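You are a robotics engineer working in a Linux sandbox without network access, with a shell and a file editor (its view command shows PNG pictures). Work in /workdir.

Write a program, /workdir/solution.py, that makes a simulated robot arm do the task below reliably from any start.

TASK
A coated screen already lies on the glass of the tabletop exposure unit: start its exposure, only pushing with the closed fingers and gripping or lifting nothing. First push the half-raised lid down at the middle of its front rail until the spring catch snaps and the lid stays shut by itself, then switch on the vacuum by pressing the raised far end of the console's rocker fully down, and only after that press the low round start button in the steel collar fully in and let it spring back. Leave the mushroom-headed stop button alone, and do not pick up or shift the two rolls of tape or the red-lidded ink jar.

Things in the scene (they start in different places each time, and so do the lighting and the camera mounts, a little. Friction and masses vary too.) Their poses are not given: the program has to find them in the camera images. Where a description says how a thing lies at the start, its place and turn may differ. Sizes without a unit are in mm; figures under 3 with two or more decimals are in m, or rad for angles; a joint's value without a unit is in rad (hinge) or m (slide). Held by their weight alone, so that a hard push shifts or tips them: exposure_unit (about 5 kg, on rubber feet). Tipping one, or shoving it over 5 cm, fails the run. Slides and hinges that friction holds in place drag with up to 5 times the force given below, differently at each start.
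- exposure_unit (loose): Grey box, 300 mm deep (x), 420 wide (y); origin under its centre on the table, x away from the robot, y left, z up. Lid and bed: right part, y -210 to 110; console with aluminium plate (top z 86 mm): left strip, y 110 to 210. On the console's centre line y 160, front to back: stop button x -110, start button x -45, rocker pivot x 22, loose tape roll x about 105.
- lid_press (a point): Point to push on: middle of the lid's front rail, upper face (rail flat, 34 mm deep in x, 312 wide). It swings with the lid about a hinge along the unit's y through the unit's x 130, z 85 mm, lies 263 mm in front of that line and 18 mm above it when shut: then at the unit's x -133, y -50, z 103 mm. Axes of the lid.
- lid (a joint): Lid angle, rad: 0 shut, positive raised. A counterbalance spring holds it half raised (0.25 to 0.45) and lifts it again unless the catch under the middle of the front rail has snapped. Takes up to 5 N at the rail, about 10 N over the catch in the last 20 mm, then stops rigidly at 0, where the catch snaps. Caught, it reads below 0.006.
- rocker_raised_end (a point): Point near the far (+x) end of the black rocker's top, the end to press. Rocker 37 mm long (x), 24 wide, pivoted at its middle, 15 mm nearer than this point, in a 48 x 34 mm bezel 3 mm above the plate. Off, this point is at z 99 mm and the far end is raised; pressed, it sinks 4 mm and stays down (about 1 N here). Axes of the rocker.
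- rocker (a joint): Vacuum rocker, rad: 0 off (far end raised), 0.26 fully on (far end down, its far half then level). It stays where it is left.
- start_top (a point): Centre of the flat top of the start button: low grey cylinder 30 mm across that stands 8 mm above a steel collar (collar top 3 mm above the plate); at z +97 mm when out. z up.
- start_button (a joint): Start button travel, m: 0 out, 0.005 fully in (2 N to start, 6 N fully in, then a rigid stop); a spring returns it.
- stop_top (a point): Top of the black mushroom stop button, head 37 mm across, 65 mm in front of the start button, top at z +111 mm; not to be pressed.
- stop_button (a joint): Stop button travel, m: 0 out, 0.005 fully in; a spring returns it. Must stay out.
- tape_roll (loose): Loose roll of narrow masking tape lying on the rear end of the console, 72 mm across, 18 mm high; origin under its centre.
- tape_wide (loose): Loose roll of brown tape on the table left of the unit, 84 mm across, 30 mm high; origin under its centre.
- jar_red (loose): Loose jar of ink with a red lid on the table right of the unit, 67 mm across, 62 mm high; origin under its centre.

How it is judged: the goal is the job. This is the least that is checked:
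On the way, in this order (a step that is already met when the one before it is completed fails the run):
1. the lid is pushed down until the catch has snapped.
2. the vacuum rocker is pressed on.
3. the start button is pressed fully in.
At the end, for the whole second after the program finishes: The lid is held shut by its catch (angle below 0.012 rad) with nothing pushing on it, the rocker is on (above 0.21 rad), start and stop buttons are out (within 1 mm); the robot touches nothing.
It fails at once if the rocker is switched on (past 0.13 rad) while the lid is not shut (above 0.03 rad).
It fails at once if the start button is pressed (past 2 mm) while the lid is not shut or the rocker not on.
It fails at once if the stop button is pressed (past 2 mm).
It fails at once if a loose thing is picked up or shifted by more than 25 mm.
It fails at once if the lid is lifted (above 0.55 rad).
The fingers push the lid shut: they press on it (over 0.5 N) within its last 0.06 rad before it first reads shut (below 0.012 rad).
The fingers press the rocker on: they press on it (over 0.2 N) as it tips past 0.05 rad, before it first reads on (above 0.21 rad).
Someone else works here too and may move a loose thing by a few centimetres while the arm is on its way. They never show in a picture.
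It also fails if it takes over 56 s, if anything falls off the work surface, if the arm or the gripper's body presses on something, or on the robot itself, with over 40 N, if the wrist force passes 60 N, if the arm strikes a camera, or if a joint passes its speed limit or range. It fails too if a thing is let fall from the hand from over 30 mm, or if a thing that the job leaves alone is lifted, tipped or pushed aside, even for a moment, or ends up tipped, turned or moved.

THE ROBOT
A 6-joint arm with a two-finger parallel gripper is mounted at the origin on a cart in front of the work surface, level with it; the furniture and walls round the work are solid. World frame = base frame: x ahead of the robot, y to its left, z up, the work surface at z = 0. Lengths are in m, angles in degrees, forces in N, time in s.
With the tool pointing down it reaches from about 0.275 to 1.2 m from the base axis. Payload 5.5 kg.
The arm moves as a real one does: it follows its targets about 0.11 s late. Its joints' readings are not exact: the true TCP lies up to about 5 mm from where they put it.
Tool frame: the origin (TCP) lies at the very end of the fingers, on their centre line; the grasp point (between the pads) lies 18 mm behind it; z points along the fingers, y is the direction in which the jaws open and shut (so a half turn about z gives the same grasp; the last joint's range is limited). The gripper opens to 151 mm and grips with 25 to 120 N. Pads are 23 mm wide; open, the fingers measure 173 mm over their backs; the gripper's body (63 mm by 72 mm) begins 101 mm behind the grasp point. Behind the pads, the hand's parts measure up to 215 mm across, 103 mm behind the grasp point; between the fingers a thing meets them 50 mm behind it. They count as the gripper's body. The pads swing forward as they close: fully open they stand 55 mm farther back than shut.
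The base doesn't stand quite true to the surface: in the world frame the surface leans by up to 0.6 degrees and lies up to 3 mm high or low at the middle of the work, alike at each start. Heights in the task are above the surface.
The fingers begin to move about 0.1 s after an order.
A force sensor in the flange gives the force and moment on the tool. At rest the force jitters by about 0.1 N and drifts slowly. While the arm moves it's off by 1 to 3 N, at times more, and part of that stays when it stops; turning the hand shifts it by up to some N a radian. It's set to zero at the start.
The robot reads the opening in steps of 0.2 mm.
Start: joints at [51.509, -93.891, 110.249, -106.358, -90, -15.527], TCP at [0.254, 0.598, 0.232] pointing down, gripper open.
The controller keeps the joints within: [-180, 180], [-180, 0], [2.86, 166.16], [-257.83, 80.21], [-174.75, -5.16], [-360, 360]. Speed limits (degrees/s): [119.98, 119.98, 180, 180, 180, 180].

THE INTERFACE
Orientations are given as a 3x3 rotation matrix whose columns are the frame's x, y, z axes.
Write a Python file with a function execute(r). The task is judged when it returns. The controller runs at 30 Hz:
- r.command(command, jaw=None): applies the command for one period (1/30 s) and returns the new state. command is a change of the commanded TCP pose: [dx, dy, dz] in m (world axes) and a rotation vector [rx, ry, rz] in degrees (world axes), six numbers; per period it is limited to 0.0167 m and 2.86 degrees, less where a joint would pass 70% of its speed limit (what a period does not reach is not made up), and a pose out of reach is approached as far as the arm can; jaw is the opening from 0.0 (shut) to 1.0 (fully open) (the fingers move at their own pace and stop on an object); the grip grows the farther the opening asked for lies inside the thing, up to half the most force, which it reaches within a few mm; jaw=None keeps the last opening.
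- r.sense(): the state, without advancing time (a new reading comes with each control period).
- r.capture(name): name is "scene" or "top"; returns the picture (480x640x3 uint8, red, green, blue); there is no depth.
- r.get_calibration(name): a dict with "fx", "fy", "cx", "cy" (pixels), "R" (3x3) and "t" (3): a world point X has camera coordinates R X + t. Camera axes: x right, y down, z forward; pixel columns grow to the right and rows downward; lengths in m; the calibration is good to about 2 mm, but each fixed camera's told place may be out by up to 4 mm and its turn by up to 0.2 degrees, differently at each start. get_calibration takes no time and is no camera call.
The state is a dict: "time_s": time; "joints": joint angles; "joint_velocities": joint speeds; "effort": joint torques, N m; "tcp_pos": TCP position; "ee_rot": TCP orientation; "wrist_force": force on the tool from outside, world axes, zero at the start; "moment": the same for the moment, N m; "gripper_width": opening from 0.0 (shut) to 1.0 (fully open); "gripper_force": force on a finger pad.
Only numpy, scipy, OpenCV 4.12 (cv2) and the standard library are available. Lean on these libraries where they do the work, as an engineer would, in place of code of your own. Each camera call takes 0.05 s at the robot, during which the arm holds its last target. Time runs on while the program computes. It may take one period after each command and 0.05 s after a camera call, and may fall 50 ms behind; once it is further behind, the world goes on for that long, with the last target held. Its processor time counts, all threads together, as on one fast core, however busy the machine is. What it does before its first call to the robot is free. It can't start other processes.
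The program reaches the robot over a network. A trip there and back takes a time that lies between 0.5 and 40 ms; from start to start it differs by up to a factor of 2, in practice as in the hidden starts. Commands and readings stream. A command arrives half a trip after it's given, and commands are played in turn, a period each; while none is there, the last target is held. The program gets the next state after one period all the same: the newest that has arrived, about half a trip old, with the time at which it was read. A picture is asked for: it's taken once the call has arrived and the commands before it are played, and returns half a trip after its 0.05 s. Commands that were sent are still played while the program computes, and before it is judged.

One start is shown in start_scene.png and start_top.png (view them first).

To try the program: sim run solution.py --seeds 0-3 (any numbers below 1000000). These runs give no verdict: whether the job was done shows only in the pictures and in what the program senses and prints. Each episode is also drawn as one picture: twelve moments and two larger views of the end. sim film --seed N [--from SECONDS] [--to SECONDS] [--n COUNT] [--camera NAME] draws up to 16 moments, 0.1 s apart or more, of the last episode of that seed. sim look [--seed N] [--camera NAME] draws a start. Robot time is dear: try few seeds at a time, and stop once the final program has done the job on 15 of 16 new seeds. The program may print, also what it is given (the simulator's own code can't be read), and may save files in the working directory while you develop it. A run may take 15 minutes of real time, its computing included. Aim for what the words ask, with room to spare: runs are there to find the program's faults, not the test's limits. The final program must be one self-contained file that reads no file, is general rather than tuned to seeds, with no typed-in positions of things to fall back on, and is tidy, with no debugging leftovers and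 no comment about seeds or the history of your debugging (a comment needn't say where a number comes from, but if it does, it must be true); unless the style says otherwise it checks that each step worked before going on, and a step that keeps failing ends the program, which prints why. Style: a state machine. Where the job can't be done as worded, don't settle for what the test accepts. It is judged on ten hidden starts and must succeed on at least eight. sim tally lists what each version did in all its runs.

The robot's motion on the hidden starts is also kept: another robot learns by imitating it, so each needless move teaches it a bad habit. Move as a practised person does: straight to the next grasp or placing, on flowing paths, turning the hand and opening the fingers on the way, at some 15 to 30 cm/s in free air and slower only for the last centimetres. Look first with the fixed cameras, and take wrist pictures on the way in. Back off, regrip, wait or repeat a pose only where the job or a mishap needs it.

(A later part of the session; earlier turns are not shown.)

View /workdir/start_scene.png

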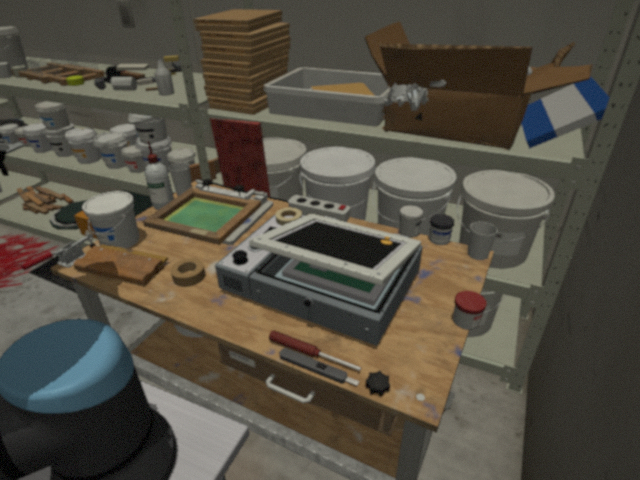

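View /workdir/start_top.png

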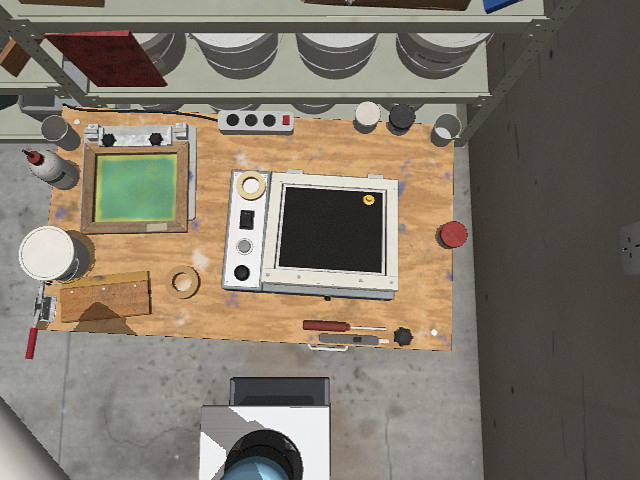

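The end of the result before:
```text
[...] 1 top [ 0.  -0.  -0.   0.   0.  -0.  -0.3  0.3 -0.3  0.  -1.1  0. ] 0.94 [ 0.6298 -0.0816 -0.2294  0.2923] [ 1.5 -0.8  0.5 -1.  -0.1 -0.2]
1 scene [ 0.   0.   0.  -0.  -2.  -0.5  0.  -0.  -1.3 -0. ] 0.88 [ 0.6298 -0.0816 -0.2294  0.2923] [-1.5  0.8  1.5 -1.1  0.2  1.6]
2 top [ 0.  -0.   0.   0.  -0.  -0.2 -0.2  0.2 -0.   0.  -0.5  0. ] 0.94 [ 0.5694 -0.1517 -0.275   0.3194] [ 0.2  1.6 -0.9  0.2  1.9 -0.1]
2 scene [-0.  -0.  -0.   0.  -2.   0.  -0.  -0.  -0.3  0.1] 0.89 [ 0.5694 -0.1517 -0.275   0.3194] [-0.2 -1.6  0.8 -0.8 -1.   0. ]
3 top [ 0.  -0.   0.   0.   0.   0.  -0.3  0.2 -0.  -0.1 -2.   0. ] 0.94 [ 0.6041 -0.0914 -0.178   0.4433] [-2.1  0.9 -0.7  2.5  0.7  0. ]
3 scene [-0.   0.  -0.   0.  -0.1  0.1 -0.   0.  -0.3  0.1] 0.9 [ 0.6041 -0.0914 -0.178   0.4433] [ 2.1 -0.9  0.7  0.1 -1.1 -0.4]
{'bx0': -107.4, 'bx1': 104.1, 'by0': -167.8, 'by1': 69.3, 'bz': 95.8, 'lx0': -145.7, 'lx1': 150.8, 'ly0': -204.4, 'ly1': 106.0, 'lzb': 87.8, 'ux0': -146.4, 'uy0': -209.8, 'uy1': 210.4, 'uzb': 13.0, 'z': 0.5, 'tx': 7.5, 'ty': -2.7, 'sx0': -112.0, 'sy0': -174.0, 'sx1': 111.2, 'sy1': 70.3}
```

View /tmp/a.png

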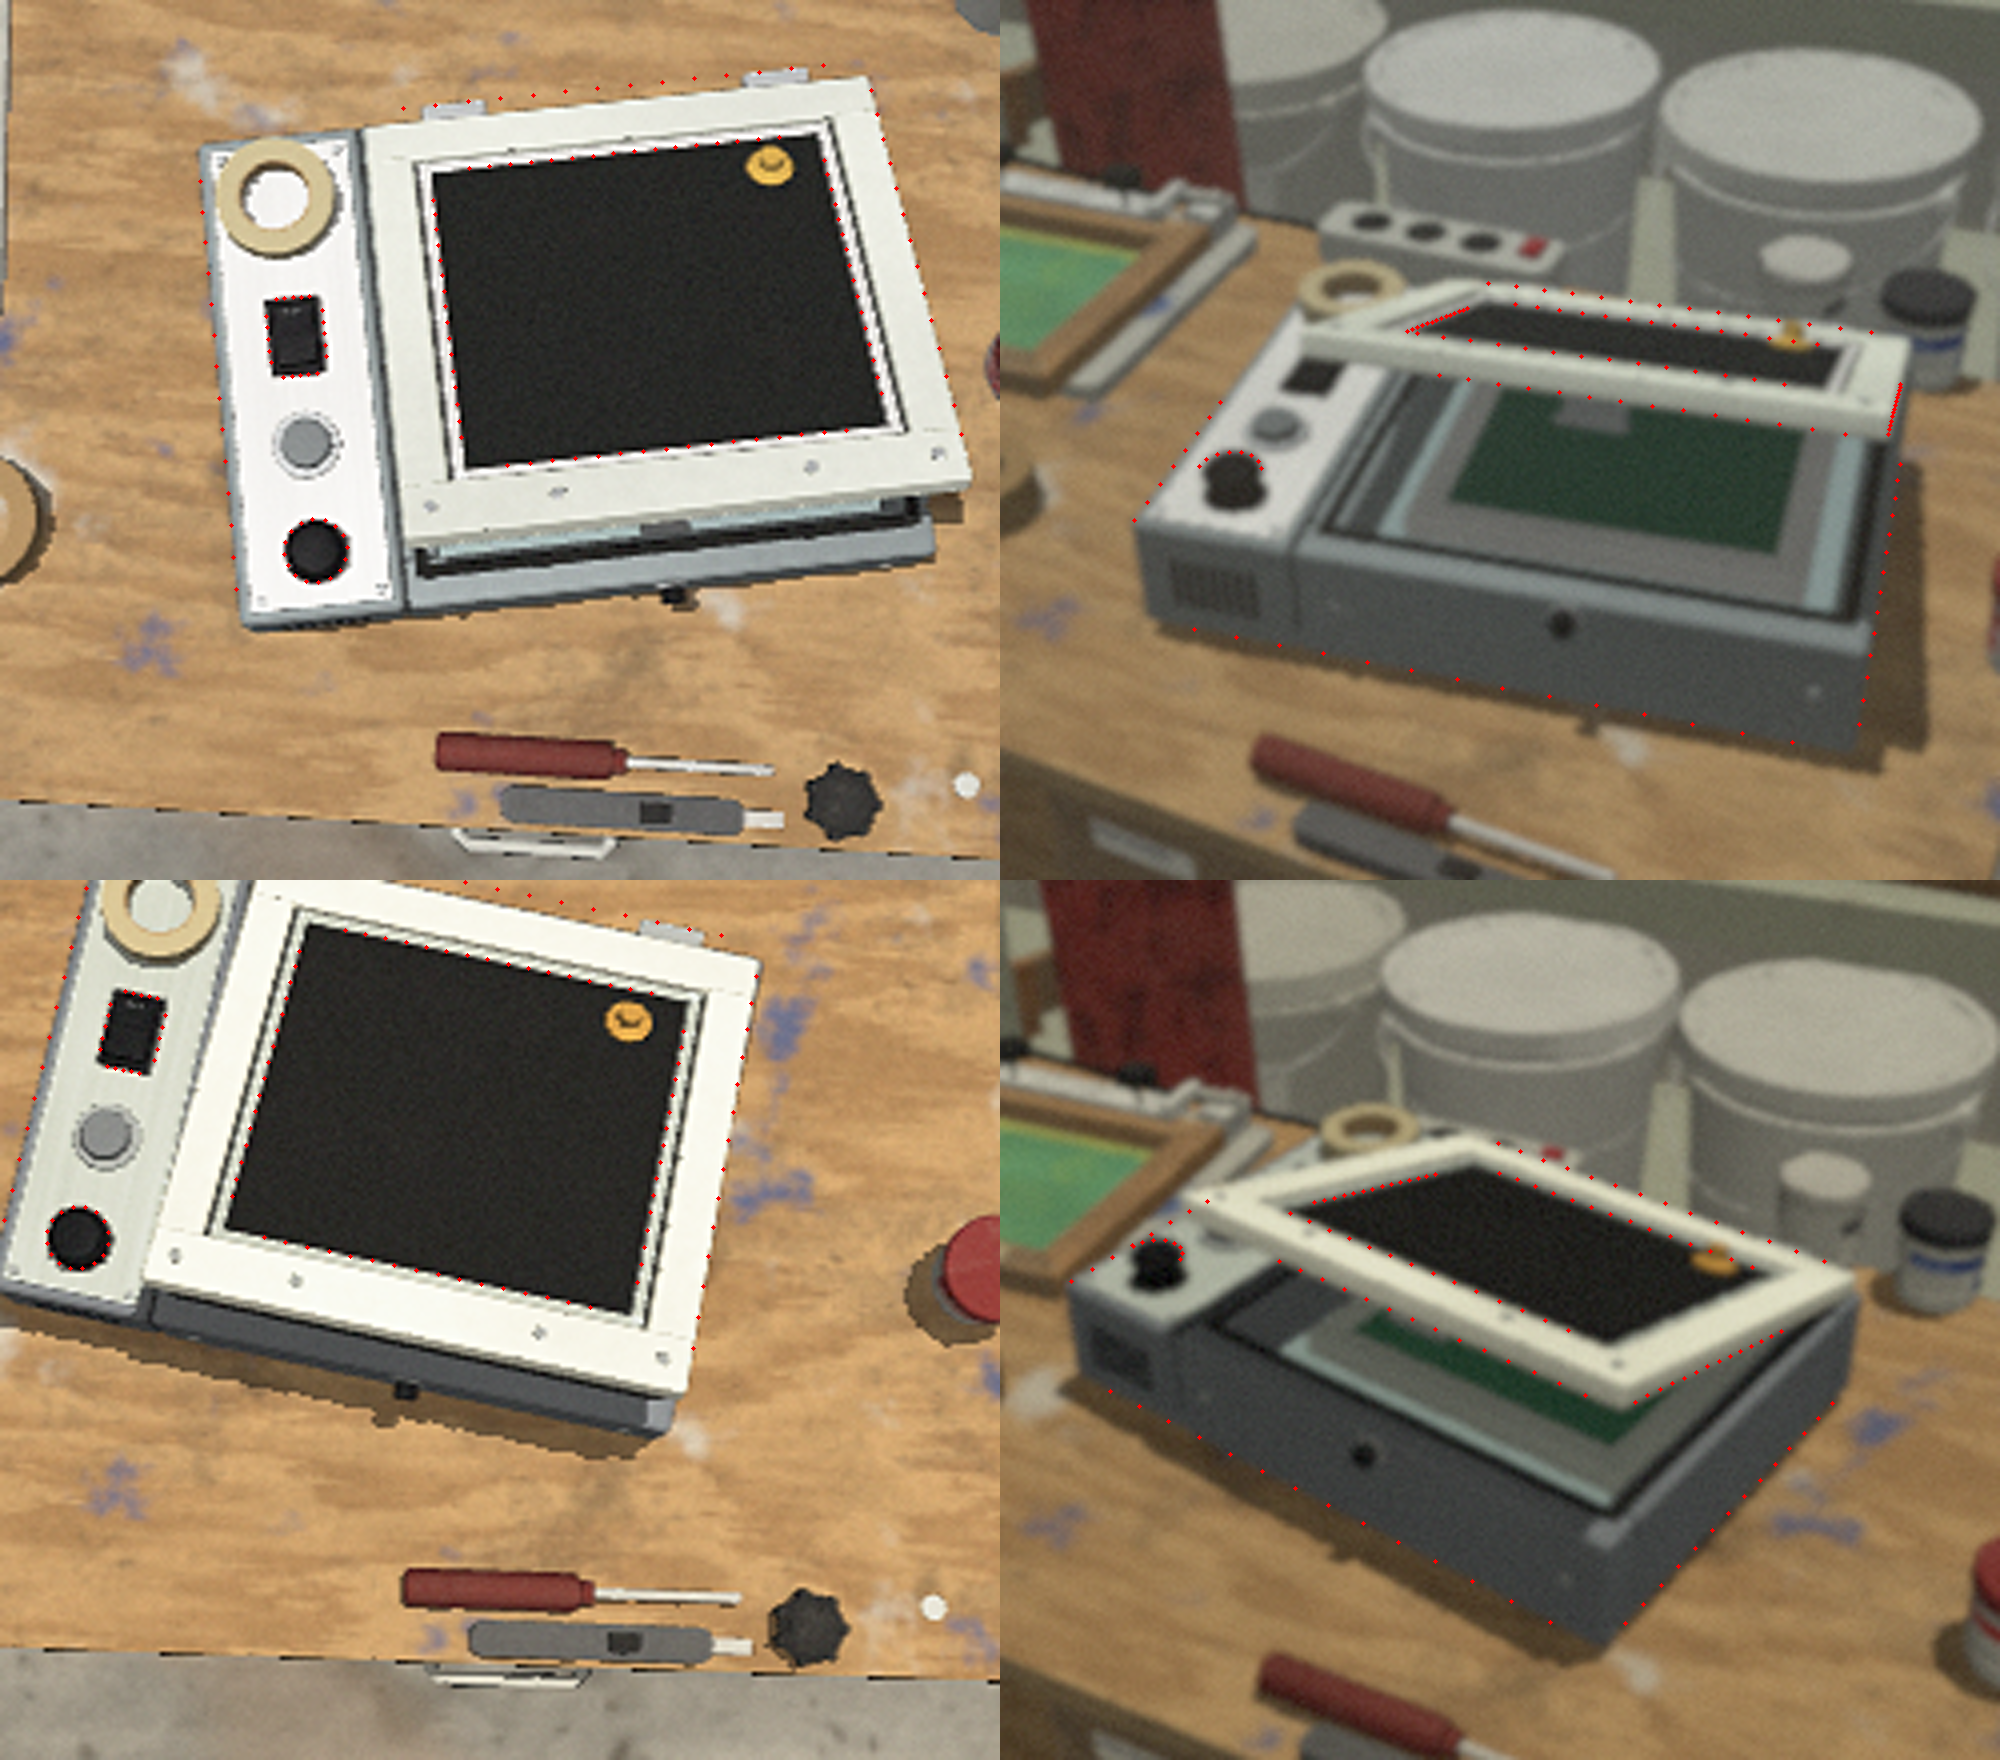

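```bash
cd /workdir; sed -i 's/lx1=148/lx1=140/' dev1.py; python3 dev1.py | tail -9
cat > solution.py <<'E'
"""Start an exposure: shut the lid, switch the vacuum on, press the start button."""
import cv2
import numpy as np
from scipy.optimize import least_squares
from scipy.spatial.transform import Rotation

cv2.setNumThreads(1)

MM = 1e-3
DT = 1 / 30
UP = np.array([0.0, 0.0, 1.0])

# Points in the unit's frame; those of the lid as they lie when it is shut.
HINGE = np.array([130, 0, 85]) * MM
RAIL = np.array([-133, -50, 103]) * MM
ROCKER_ON = np.array([37, 160, 95]) * MM
START_IN = np.array([-45, 160, 92]) * MM
BLANKET = np.array([-2, -49, 96]) * MM


class Failure(Exception):
    """The job cannot go on."""


# ---------------------------------------------------------------- the unit's model

GREY, WOOD, BLUE = range(3)


def line(a, b, channel, on_lid=False, count=14):
    """Samples of an edge; in the picture, the channel rises to the left of a -> b."""
    a, b = np.array(a, float), np.array(b, float)
    tangent = (b - a) / np.linalg.norm(b - a)
    margin = max(0.08, 7 / np.linalg.norm(b - a))
    return [(*(a + s * (b - a)), *tangent, channel, on_lid)
            for s in np.linspace(margin, 1 - margin, count)]


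def dark_rectangle(x0, x1, y0, y1, z, on_lid, count):
    corners = [(x0, y0, z), (x0, y1, z), (x1, y1, z), (x1, y0, z)]
    return [sample for i in range(4)
            for sample in line(corners[i - 1], corners[i], GREY, on_lid, count)]


def dark_arc(x, y, z, radius, half_angle, count):
    return [(x + radius * np.cos(a), y - radius * np.sin(a), z, -np.sin(a), -np.cos(a), 0, GREY, False)
            for a in np.linspace(-half_angle, half_angle, count, endpoint=False)]


class Outline:
    """The edges of the unit that one camera sees, from samples in mm."""

    def __init__(self, samples):
        samples = np.array(samples, float)
        self.points, self.tangents = samples[:, :3] * MM, samples[:, 3:6]
        self.channel, self.on_lid = samples[:, 6].astype(int), samples[:, 7] > 0


OUTLINES = {
    "top": Outline(
        dark_rectangle(-107.4, 104.1, -167.8, 69.3, 95.8, True, 16)        # blanket
        + dark_rectangle(-2, 46, 143, 177, 89, False, 5)                   # rocker bezel
        + dark_arc(-110, 160, 106, 18.5, np.pi, 16)                        # stop button
        + line((-146, -204.4, 103), (140, -204.4, 103), BLUE, True)        # lid, right
        + line((140, -204.4, 103), (140, 106, 103), BLUE, True)            # lid, rear
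        + line((-150, 210.4, 82), (150, 210.4, 82), WOOD)),                # box, left
    "scene": Outline(
        line((111, 70, 95.8), (111, -168, 95.8), GREY, True)               # blanket, rear
        + line((-80, 70.3, 95.8), (90, 70.3, 95.8), GREY, True)            # blanket, left
        + line((-112, -168, 103), (-112, 69, 103), GREY, True)             # blanket, front
        + line((-145.7, 46, 87.8), (-145.7, -204, 87.8), GREY, True)       # lid, front underside
        + line((-146, -204.4, 87.8), (60, -204.4, 87.8), GREY, True)       # lid, right underside
        + line((140, -204, 103), (140, 106, 103), BLUE, True)              # lid, rear
        + line((-146.4, -210, 13), (-146.4, 210, 13), WOOD)                # box, front foot
        + line((150, -209.8, 13), (-146, -209.8, 13), WOOD)                # box, right foot
        + line((-150, 210.4, 82), (0, 210.4, 82), WOOD, count=8)           # box, left
        + dark_arc(-110, 160, 107, 18.5, np.pi / 2, 8)),                   # stop button
}


def turn_z(angle):
    c, s = np.cos(angle), np.sin(angle)
    return np.array([[c, -s, 0], [s, c, 0], [0, 0, 1]])


def swing(points, angle):
    """Points of the lid, raised by the angle."""
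    c, s = np.cos(angle), np.sin(angle)
    return (points - HINGE) @ np.array([[c, 0, -s], [0, 1, 0], [s, 0, c]]) + HINGE


def to_world(pose, points, on_lid=False):
    """pose is (x, y, yaw, lid angle)."""
    points = np.where(np.asarray(on_lid)[..., None], swing(points, pose[3]), points)
    return points @ turn_z(pose[2]).T + (pose[0], pose[1], 0)


# ---------------------------------------------------------------- vision

class Camera:
    def __init__(self, robot, name):
        self.robot, self.name, self.outline = robot, name, OUTLINES[name]
        c = robot.get_calibration(name)
        self.R, self.t = np.array(c["R"]), np.array(c["t"])
        self.focal, self.centre = np.array([c["fx"], c["fy"]]), np.array([c["cx"], c["cy"]])
        self.shift = np.zeros(3)
        self.channels = None

    def capture(self):
        rgb = cv2.GaussianBlur(self.robot.capture(self.name).astype(np.float32), (5, 5), 0.7)
        red, green, blue = cv2.split(rgb)
        self.channels = [(red + green + blue) / 3, 200 * (red - blue) / (red + blue + 20), blue]

    def project(self, points):
        q = (points + self.shift) @ self.R.T + self.t
        return q[..., :2] / q[..., 2:] * self.focal + self.centre

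    def back_project(self, pixels, height):
        rays = np.c_[(pixels - self.centre) / self.focal, np.ones(len(pixels))] @ self.R
        eye = -self.R.T @ self.t - self.shift
        return eye + rays * (height - eye[2]) / rays[:, 2:]

    def sample(self, channel, pixels):
        return cv2.remap(self.channels[channel], pixels.astype(np.float32), None,
                         cv2.INTER_LINEAR, borderMode=cv2.BORDER_REPLICATE)

    def edge_pixels(self, pose):
        return self.project(to_world(pose, self.outline.points, self.outline.on_lid))

    def edge_normals(self, pose):
        o = self.outline
        t = self.project(to_world(pose, o.points + o.tangents * MM, o.on_lid)) - self.edge_pixels(pose)
        return np.c_[t[:, 1], -t[:, 0]] / np.linalg.norm(t, axis=1, keepdims=True)

    def contrast(self, pixels, normals, width):
        """Rise across each edge sample, at several pixels per sample."""
        rise = np.zeros(pixels.shape[:2], np.float32)
        for channel in (GREY, WOOD, BLUE):
            rows = self.outline.channel == channel
            step = width * normals[rows, None]
            rise[rows] = self.sample(channel, pixels[rows] + step) - self.sample(channel, pixels[rows] - step)
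        return rise

    def match(self, pose, reach):
        """The strongest edge within reach (pixels) of each sample: its pixel, normal and whether found."""
        normals = self.edge_normals(pose)
        offsets = np.arange(-reach, reach + 0.1, 0.25)
        pixels = self.edge_pixels(pose)[:, None] + normals[:, None] * offsets[:, None]
        along = normals[:, None, ::-1] * (-1, 1)
        rise = np.mean([self.contrast(pixels + k * along, normals, 0.6) for k in (-1, 0, 1)], axis=0)
        best = rise.argmax(axis=1)
        found = (rise.max(axis=1) > 6) & (best > 0) & (best < len(offsets) - 1)
        return pixels[np.arange(len(best)), best], normals, found

    def misfit(self, pose, match):
        pixels, normals, found = match
        return np.sum((self.edge_pixels(pose) - pixels) * normals, axis=1)[found]

    def support(self, pose):
        """The share of the outline that has an edge within a pixel."""
        return np.sum(np.abs(self.misfit(pose, self.match(pose, 3))) < 1) / len(self.outline.points)


def fit_pose(cameras, pose, reaches):
    for reach in reaches:
        matches = [c.match(pose, reach) for c in cameras]
        start = np.array(pose, float)
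        pose = least_squares(
            lambda p: np.concatenate([c.misfit(p, m) for c, m in zip(cameras, matches)] + [p - start]),
            start, loss="soft_l1", f_scale=0.15 * reach, x_scale=(1, 1, 5, 5), max_nfev=6).x
    return pose


def fit_pose_and_shifts(cameras, pose):
    """Fit the pose, and share the cameras' disagreement out between them."""
    def residuals(x):
        for camera, shift in zip(cameras, x[4:].reshape(-1, 3)):
            camera.shift = shift
        return np.concatenate([c.misfit(x[:4], m) for c, m in zip(cameras, matches)] + [x[4:] / 0.01])

    x = np.r_[pose, np.zeros(3 * len(cameras))]
    for reach in (7, 3, 2):
        matches = [c.match(x[:4], reach) for c in cameras]
        x = least_squares(residuals, x, loss="soft_l1", f_scale=0.5, x_scale="jac", max_nfev=8).x
        residuals(x)
    return x[:4]


def blanket_poses(top):
    """Rough poses of the unit, one for each dark patch of the size of the lid's blanket."""
    grey = top.channels[GREY]
    dark = cv2.morphologyEx((grey < 0.3 * np.percentile(grey, 97)).astype(np.uint8),
                            cv2.MORPH_OPEN, np.ones((7, 7), np.uint8))
    lid = 0.35
    centre = swing(BLANKET, lid)
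    for contour in cv2.findContours(dark, cv2.RETR_LIST, cv2.CHAIN_APPROX_SIMPLE)[0]:
        flat = top.back_project(contour[:, 0], centre[2])[:, :2].astype(np.float32)
        middle, size, degrees = cv2.minAreaRect(flat)
        if 0.16 < min(size) and max(size) < 0.29:
            for off in (0, -4, 4):
                yaw = np.radians((degrees + 45) % 90 - 45 + off)
                yield np.r_[middle - (turn_z(yaw) @ centre)[:2], yaw, lid]


# ---------------------------------------------------------------- motion

def bezier(*controls):
    controls = np.array(controls)
    s = np.linspace(0, 1, 100)[:, None, None]
    while controls.shape[-2] > 1:
        controls = (1 - s) * controls[..., :-1, :] + s * controls[..., 1:, :]
    return controls[:, 0]


class Arm:
    def __init__(self, robot):
        self.robot = robot
        self.state = robot.sense()
        self.target = np.array(self.state["tcp_pos"])
        self.rotation = Rotation.from_matrix(self.state["ee_rot"])

    @property
    def position(self):
        return np.array(self.state["tcp_pos"])

    @property
    def force(self):
        return self.state["wrist_force"][2]

    def step(self, target, turn=np.zeros(3)):
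        self.state = self.robot.command(np.r_[target - self.target, np.degrees(turn)], jaw=0.0)
        self.target = np.array(target)
        self.rotation = Rotation.from_rotvec(turn) * self.rotation

    def follow(self, path, speed, yaw=None, end_speed=0.0, accel=0.7):
        lengths = np.r_[0, np.cumsum(np.linalg.norm(np.diff(path, axis=0), axis=1))]
        turn = np.zeros(3)
        if yaw is not None:
            down = turn_z(yaw) @ np.array([[0, 1, 0], [1, 0, 0], [0, 0, -1]])
            turn = (Rotation.from_matrix(down) * self.rotation.inv()).as_rotvec()
        done, v = 0.0, 0.0
        while done < lengths[-1]:
            left = lengths[-1] - done
            v = min(speed, v + accel * DT, np.sqrt(end_speed ** 2 + 1.6 * accel * left))
            advance = min(v * DT, left)
            done += v * DT
            self.step(np.array([np.interp(done, lengths, axis) for axis in path.T]), turn * advance / lengths[-1])


def execute(r):
    top, scene = cams = [Camera(r, "top"), Camera(r, "scene")]
    for c in cams:
        c.capture()
    pose = max((fit_pose([top], p, (8, 4, 2)) for p in blanket_poses(top)), key=top.support)
    print(pose, top.support(pose))
    pose = fit_pose_and_shifts(cams, pose)
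    print(pose, [(c.support(pose), c.shift) for c in cams], r.sense()["time_s"])
    arm = Arm(r)

    def look(pose):
        for _ in range(5):
            arm.step(arm.target)
        for c in cams:
            c.capture()
        pose = fit_pose(cams, pose, (4, 2))
        print(pose, [c.support(pose) for c in cams], r.sense()["time_s"])
        return pose

    def press(path, slow_z, limit):
        base = arm.force
        lengths = np.r_[0, np.cumsum(np.linalg.norm(np.diff(path, axis=0), axis=1))]
        s = v = 0
        while s < lengths[-1] and arm.force - base < limit:
            v = min(v + .5 * DT, 0.12, 0.008 + 2.5 * max(0, arm.target[2] - slow_z))
            s += v * DT
            arm.step(np.array([np.interp(s, lengths, a) for a in path.T]))
        print("pressed", arm.position, arm.target, arm.force - base)
        for _ in range(6):
            arm.step(arm.target)

    hover = to_world(pose, RAIL, True) + 0.03 * UP
    a = arm.target
    arm.follow(bezier(a, a + (hover - a) * .3 + .05 * UP, hover + (a - hover) * .05 + .05 * UP, hover), 0.3, pose[2])
    pose = look(pose)
    arc = [to_world(np.r_[pose[:3], a], RAIL, True) for a in np.linspace(pose[3], -0.04, 40)]
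    press(np.array([arm.target] + arc), 0.108, 16)
    pose[3] = 0
    hover = to_world(pose, ROCKER_ON) + 0.025 * UP
    arm.follow(bezier(arm.target, arm.target + .07 * UP, hover + .05 * UP, hover), 0.25)
    pose = look(pose)
    p = to_world(pose, ROCKER_ON)
    press(np.array([arm.target, p + .012 * UP, p - .008 * UP]), 0.102, 8)
    hover = to_world(pose, START_IN) + 0.025 * UP
    arm.follow(bezier(arm.target, arm.target + .04 * UP, hover + .02 * UP, hover), 0.2)
    look(pose)
    p = to_world(pose, START_IN)
    press(np.array([arm.target, p + .012 * UP, p - .008 * UP]), 0.100, 10)
    arm.follow(bezier(arm.target, arm.target + .08 * UP), 0.2)
    look(pose)
E
cat > wrap.txt <<'E'

_execute = execute
class _Log:
    def __init__(s, r): s.r=r; s.st=[]; s.im=[]; s.cal={n:r.get_calibration(n) for n in ('top','scene')}
    def command(s,c,jaw=None):
        x=s.r.command(c,jaw=jaw); s.st.append((np.array(c),x)); return x
    def sense(s): return s.r.sense()
    def get_calibration(s,n): return s.r.get_calibration(n)
    def capture(s,n):
        i=s.r.capture(n); s.im.append((n,i,s.r.sense(),len(s.st))); return i
def execute(r):
    import pickle
    l=_Log(r)
    try: _execute(l)
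    finally:
        key='%05d'%(abs(l.cal['top']['t'][1])*1e7%1e5)
        print('log',key)
        pickle.dump(dict(st=l.st,im=l.im,cal=l.cal),open('/workdir/data/r_%s.pkl'%key,'wb'))
E
cat solution.py wrap.txt > dev_run.py; sim run dev_run.py --seeds 0-1
```

```text
0 top [ 0.   0.2 -0.   0.  -0.  -0.   0.   0.5 -0.  -0.  -0.1 -0.1] 1.0 [ 0.5895 -0.173   0.1079  0.426 ] [-2.7 -0.7  0.3  2.1 -1.7 -0.6]
0 scene [ 0.1  0.   0.  -0.   0.   0.1 -0.   0.  -0.2  0.2] 0.98 [ 0.5895 -0.173   0.1079  0.426 ] [ 2.7  0.7 -1.2  0.9 -0.9  2.1]
1 top [-0.1 -0.  -0.   0.1  0.2  0.  -0.2  0.2 -0.2 -0.  -0.   0.1] 1.0 [ 0.628  -0.0831 -0.2304  0.2915] [ 0.6 -1.2  1.1 -0.3 -0.7  0.1]
1 scene [-0.   0.   0.   0.  -2.   0.   0.1  0.  -0.9  0.4] 0.88 [ 0.628  -0.0831 -0.2304  0.2915] [-0.6  1.2  0.2 -0.2  0.8  0. ]
2 top [-0.   0.   0.  -0.  -0.1 -0.2 -0.2  0.2  0.   0.   0.1  0. ] 1.0 [ 0.5678 -0.1528 -0.2758  0.3184] [-0.7  1.2 -0.1  1.   1.6 -0.1]
2 scene [-0.   0.2  0.   0.  -2.   0.3 -0.   0.  -0.3  0.5] 0.88 [ 0.5678 -0.1528 -0.2758  0.3184] [ 0.7 -1.2 -1.  -0.1 -0.  -1.5]
3 top [-0.   0.  -0.   0.  -0.   0.  -0.2  0.2 -0.2 -0.  -0.   0. ] 1.0 [ 0.604  -0.0928 -0.1792  0.4442] [-2.4  0.8 -0.6  2.3 -0.  -0. ]
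3 scene [-0.  -0.  -0.   0.1 -0.   0.1 -0.   0.  -0.2  0.2] 0.91 [ 0.604  -0.0928 -0.1792  0.4442] [ 2.4 -0.8  0.6  0.2 -1.  -0.3]
{'bx0': -106.2, 'bx1': 104.6, 'by0': -167.7, 'by1': 69.4, 'bz': 95.3, 'lx0': -145.7, 'lx1': 138.8, 'ly0': -204.3, 'ly1': 106.0, 'lzb': 87.4, 'ux0': -148.6, 'uy0': -209.5, 'uy1': 210.4, 'uzb': 14.3, 'z': 2.0, 'tx': 5.6, 'ty': -7.7, 'sx0': -113.7, 'sy0': -174.0, 'sx1': 105.1, 'sy1': 68.8}
seed 0: ran (15.19 s, 0.06 s of it while the program computed)
  peaks (forces smoothed over 0.04 s; joint_speed as a share of its limit): {'wrist_N': 35.21, 'joint_speed': 0.37}
  printed:
    [ 0.59459563 -0.17064928  0.10900588  0.42394447] 0.971830985915493
    [ 0.5894564  -0.17186466  0.10802651  0.4202618 ] [(np.float64(0.971830985915493), array([0.00500964, 0.00130327, 0.00182615])), (np.float64(0.921875), array([-0.00500965, -0.00130328,  0.0042011 ]))] 0.175
    [ 0.58927127 -0.1719302   0.10743102  0.41963882] [np.float64(0.7605633802816901), np.float64(0.90625)] 3.8
    pressed [ 0.46271447 -0.23606814  0.10410742] [ 0.46238428 -0.23590441  0.10272087] 20.002881840892556
    [ 0.58925573 -0.17198111  0.10603495  0.00680557] [np.float64(0.6549295774647887), np.float64(0.7734375)] 8.4167
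    pressed [ 0.61006301 -0.00900137  0.09770176] [ 0.6091141  -0.0089638   0.09607588] 9.027161354989971
    [ 0.58920313 -0.17195408  0.10695384  0.00736651] [np.float64(0.704225352112676), np.float64(0.703125)] 11.1667
    pressed [ 0.52774277 -0.01764202  0.09459141] [ 0.52757465 -0.01764238  0.09338122] 15.80442566753775
    [ 0.58923447 -0.17200386  0.10702133  0.0074595 ] [np.float64(0.6901408450704225), np.float64(0.71875)] 13.8917
    log 40705
seed 1: ran (14.32 s, 0.06 s of it while the program computed)
  peaks (forces smoothed over 0.04 s; joint_speed as a share of its limit): {'wrist_N': 35.65, 'joint_speed': 0.34}
  printed:
    [ 0.62648942 -0.08139685 -0.23112874  0.29487963] 1.0
    [ 0.62711813 -0.08321837 -0.23186677  0.28765923] [(np.float64(0.9788732394366197), array([-0.00053651,  0.00172076,  0.00069382])), (np.float64(0.8359375), array([ 0.00053651, -0.00172077,  0.00143664]))] 0.1833
    [ 0.62700186 -0.08316641 -0.23168328  0.28805206] [np.float64(0.9014084507042254), np.float64(0.796875)] 3.4083
    pressed [ 0.4865382  -0.10148939  0.10502478] [ 0.48611458 -0.10130094  0.1035871 ] 20.301600505408693
    [ 0.62685783 -0.08299016 -0.23248556  0.01312387] [np.float64(0.6549295774647887), np.float64(0.5859375)] 7.6333
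    pressed [0.70094747 0.06392454 0.09804586] [0.69972592 0.06418063 0.09607554] 13.546775225223652
    [ 0.62707808 -0.0826988  -0.23539981  0.01469726] [np.float64(0.7323943661971831), np.float64(0.625)] 10.3917
    pressed [0.62003493 0.08308695 0.09530509] [0.61993198 0.08307318 0.09418122] 10.574650030266351
    [ 0.62696596 -0.08285629 -0.23402432  0.01423286] [np.float64(0.7394366197183099), np.float64(0.59375)] 13.0167
    log 47488
seed 0 drawn, picture: /workdir/pics/film_6_0.png
seed 1 drawn, picture: /workdir/pics/film_6_1.png
2 run
```

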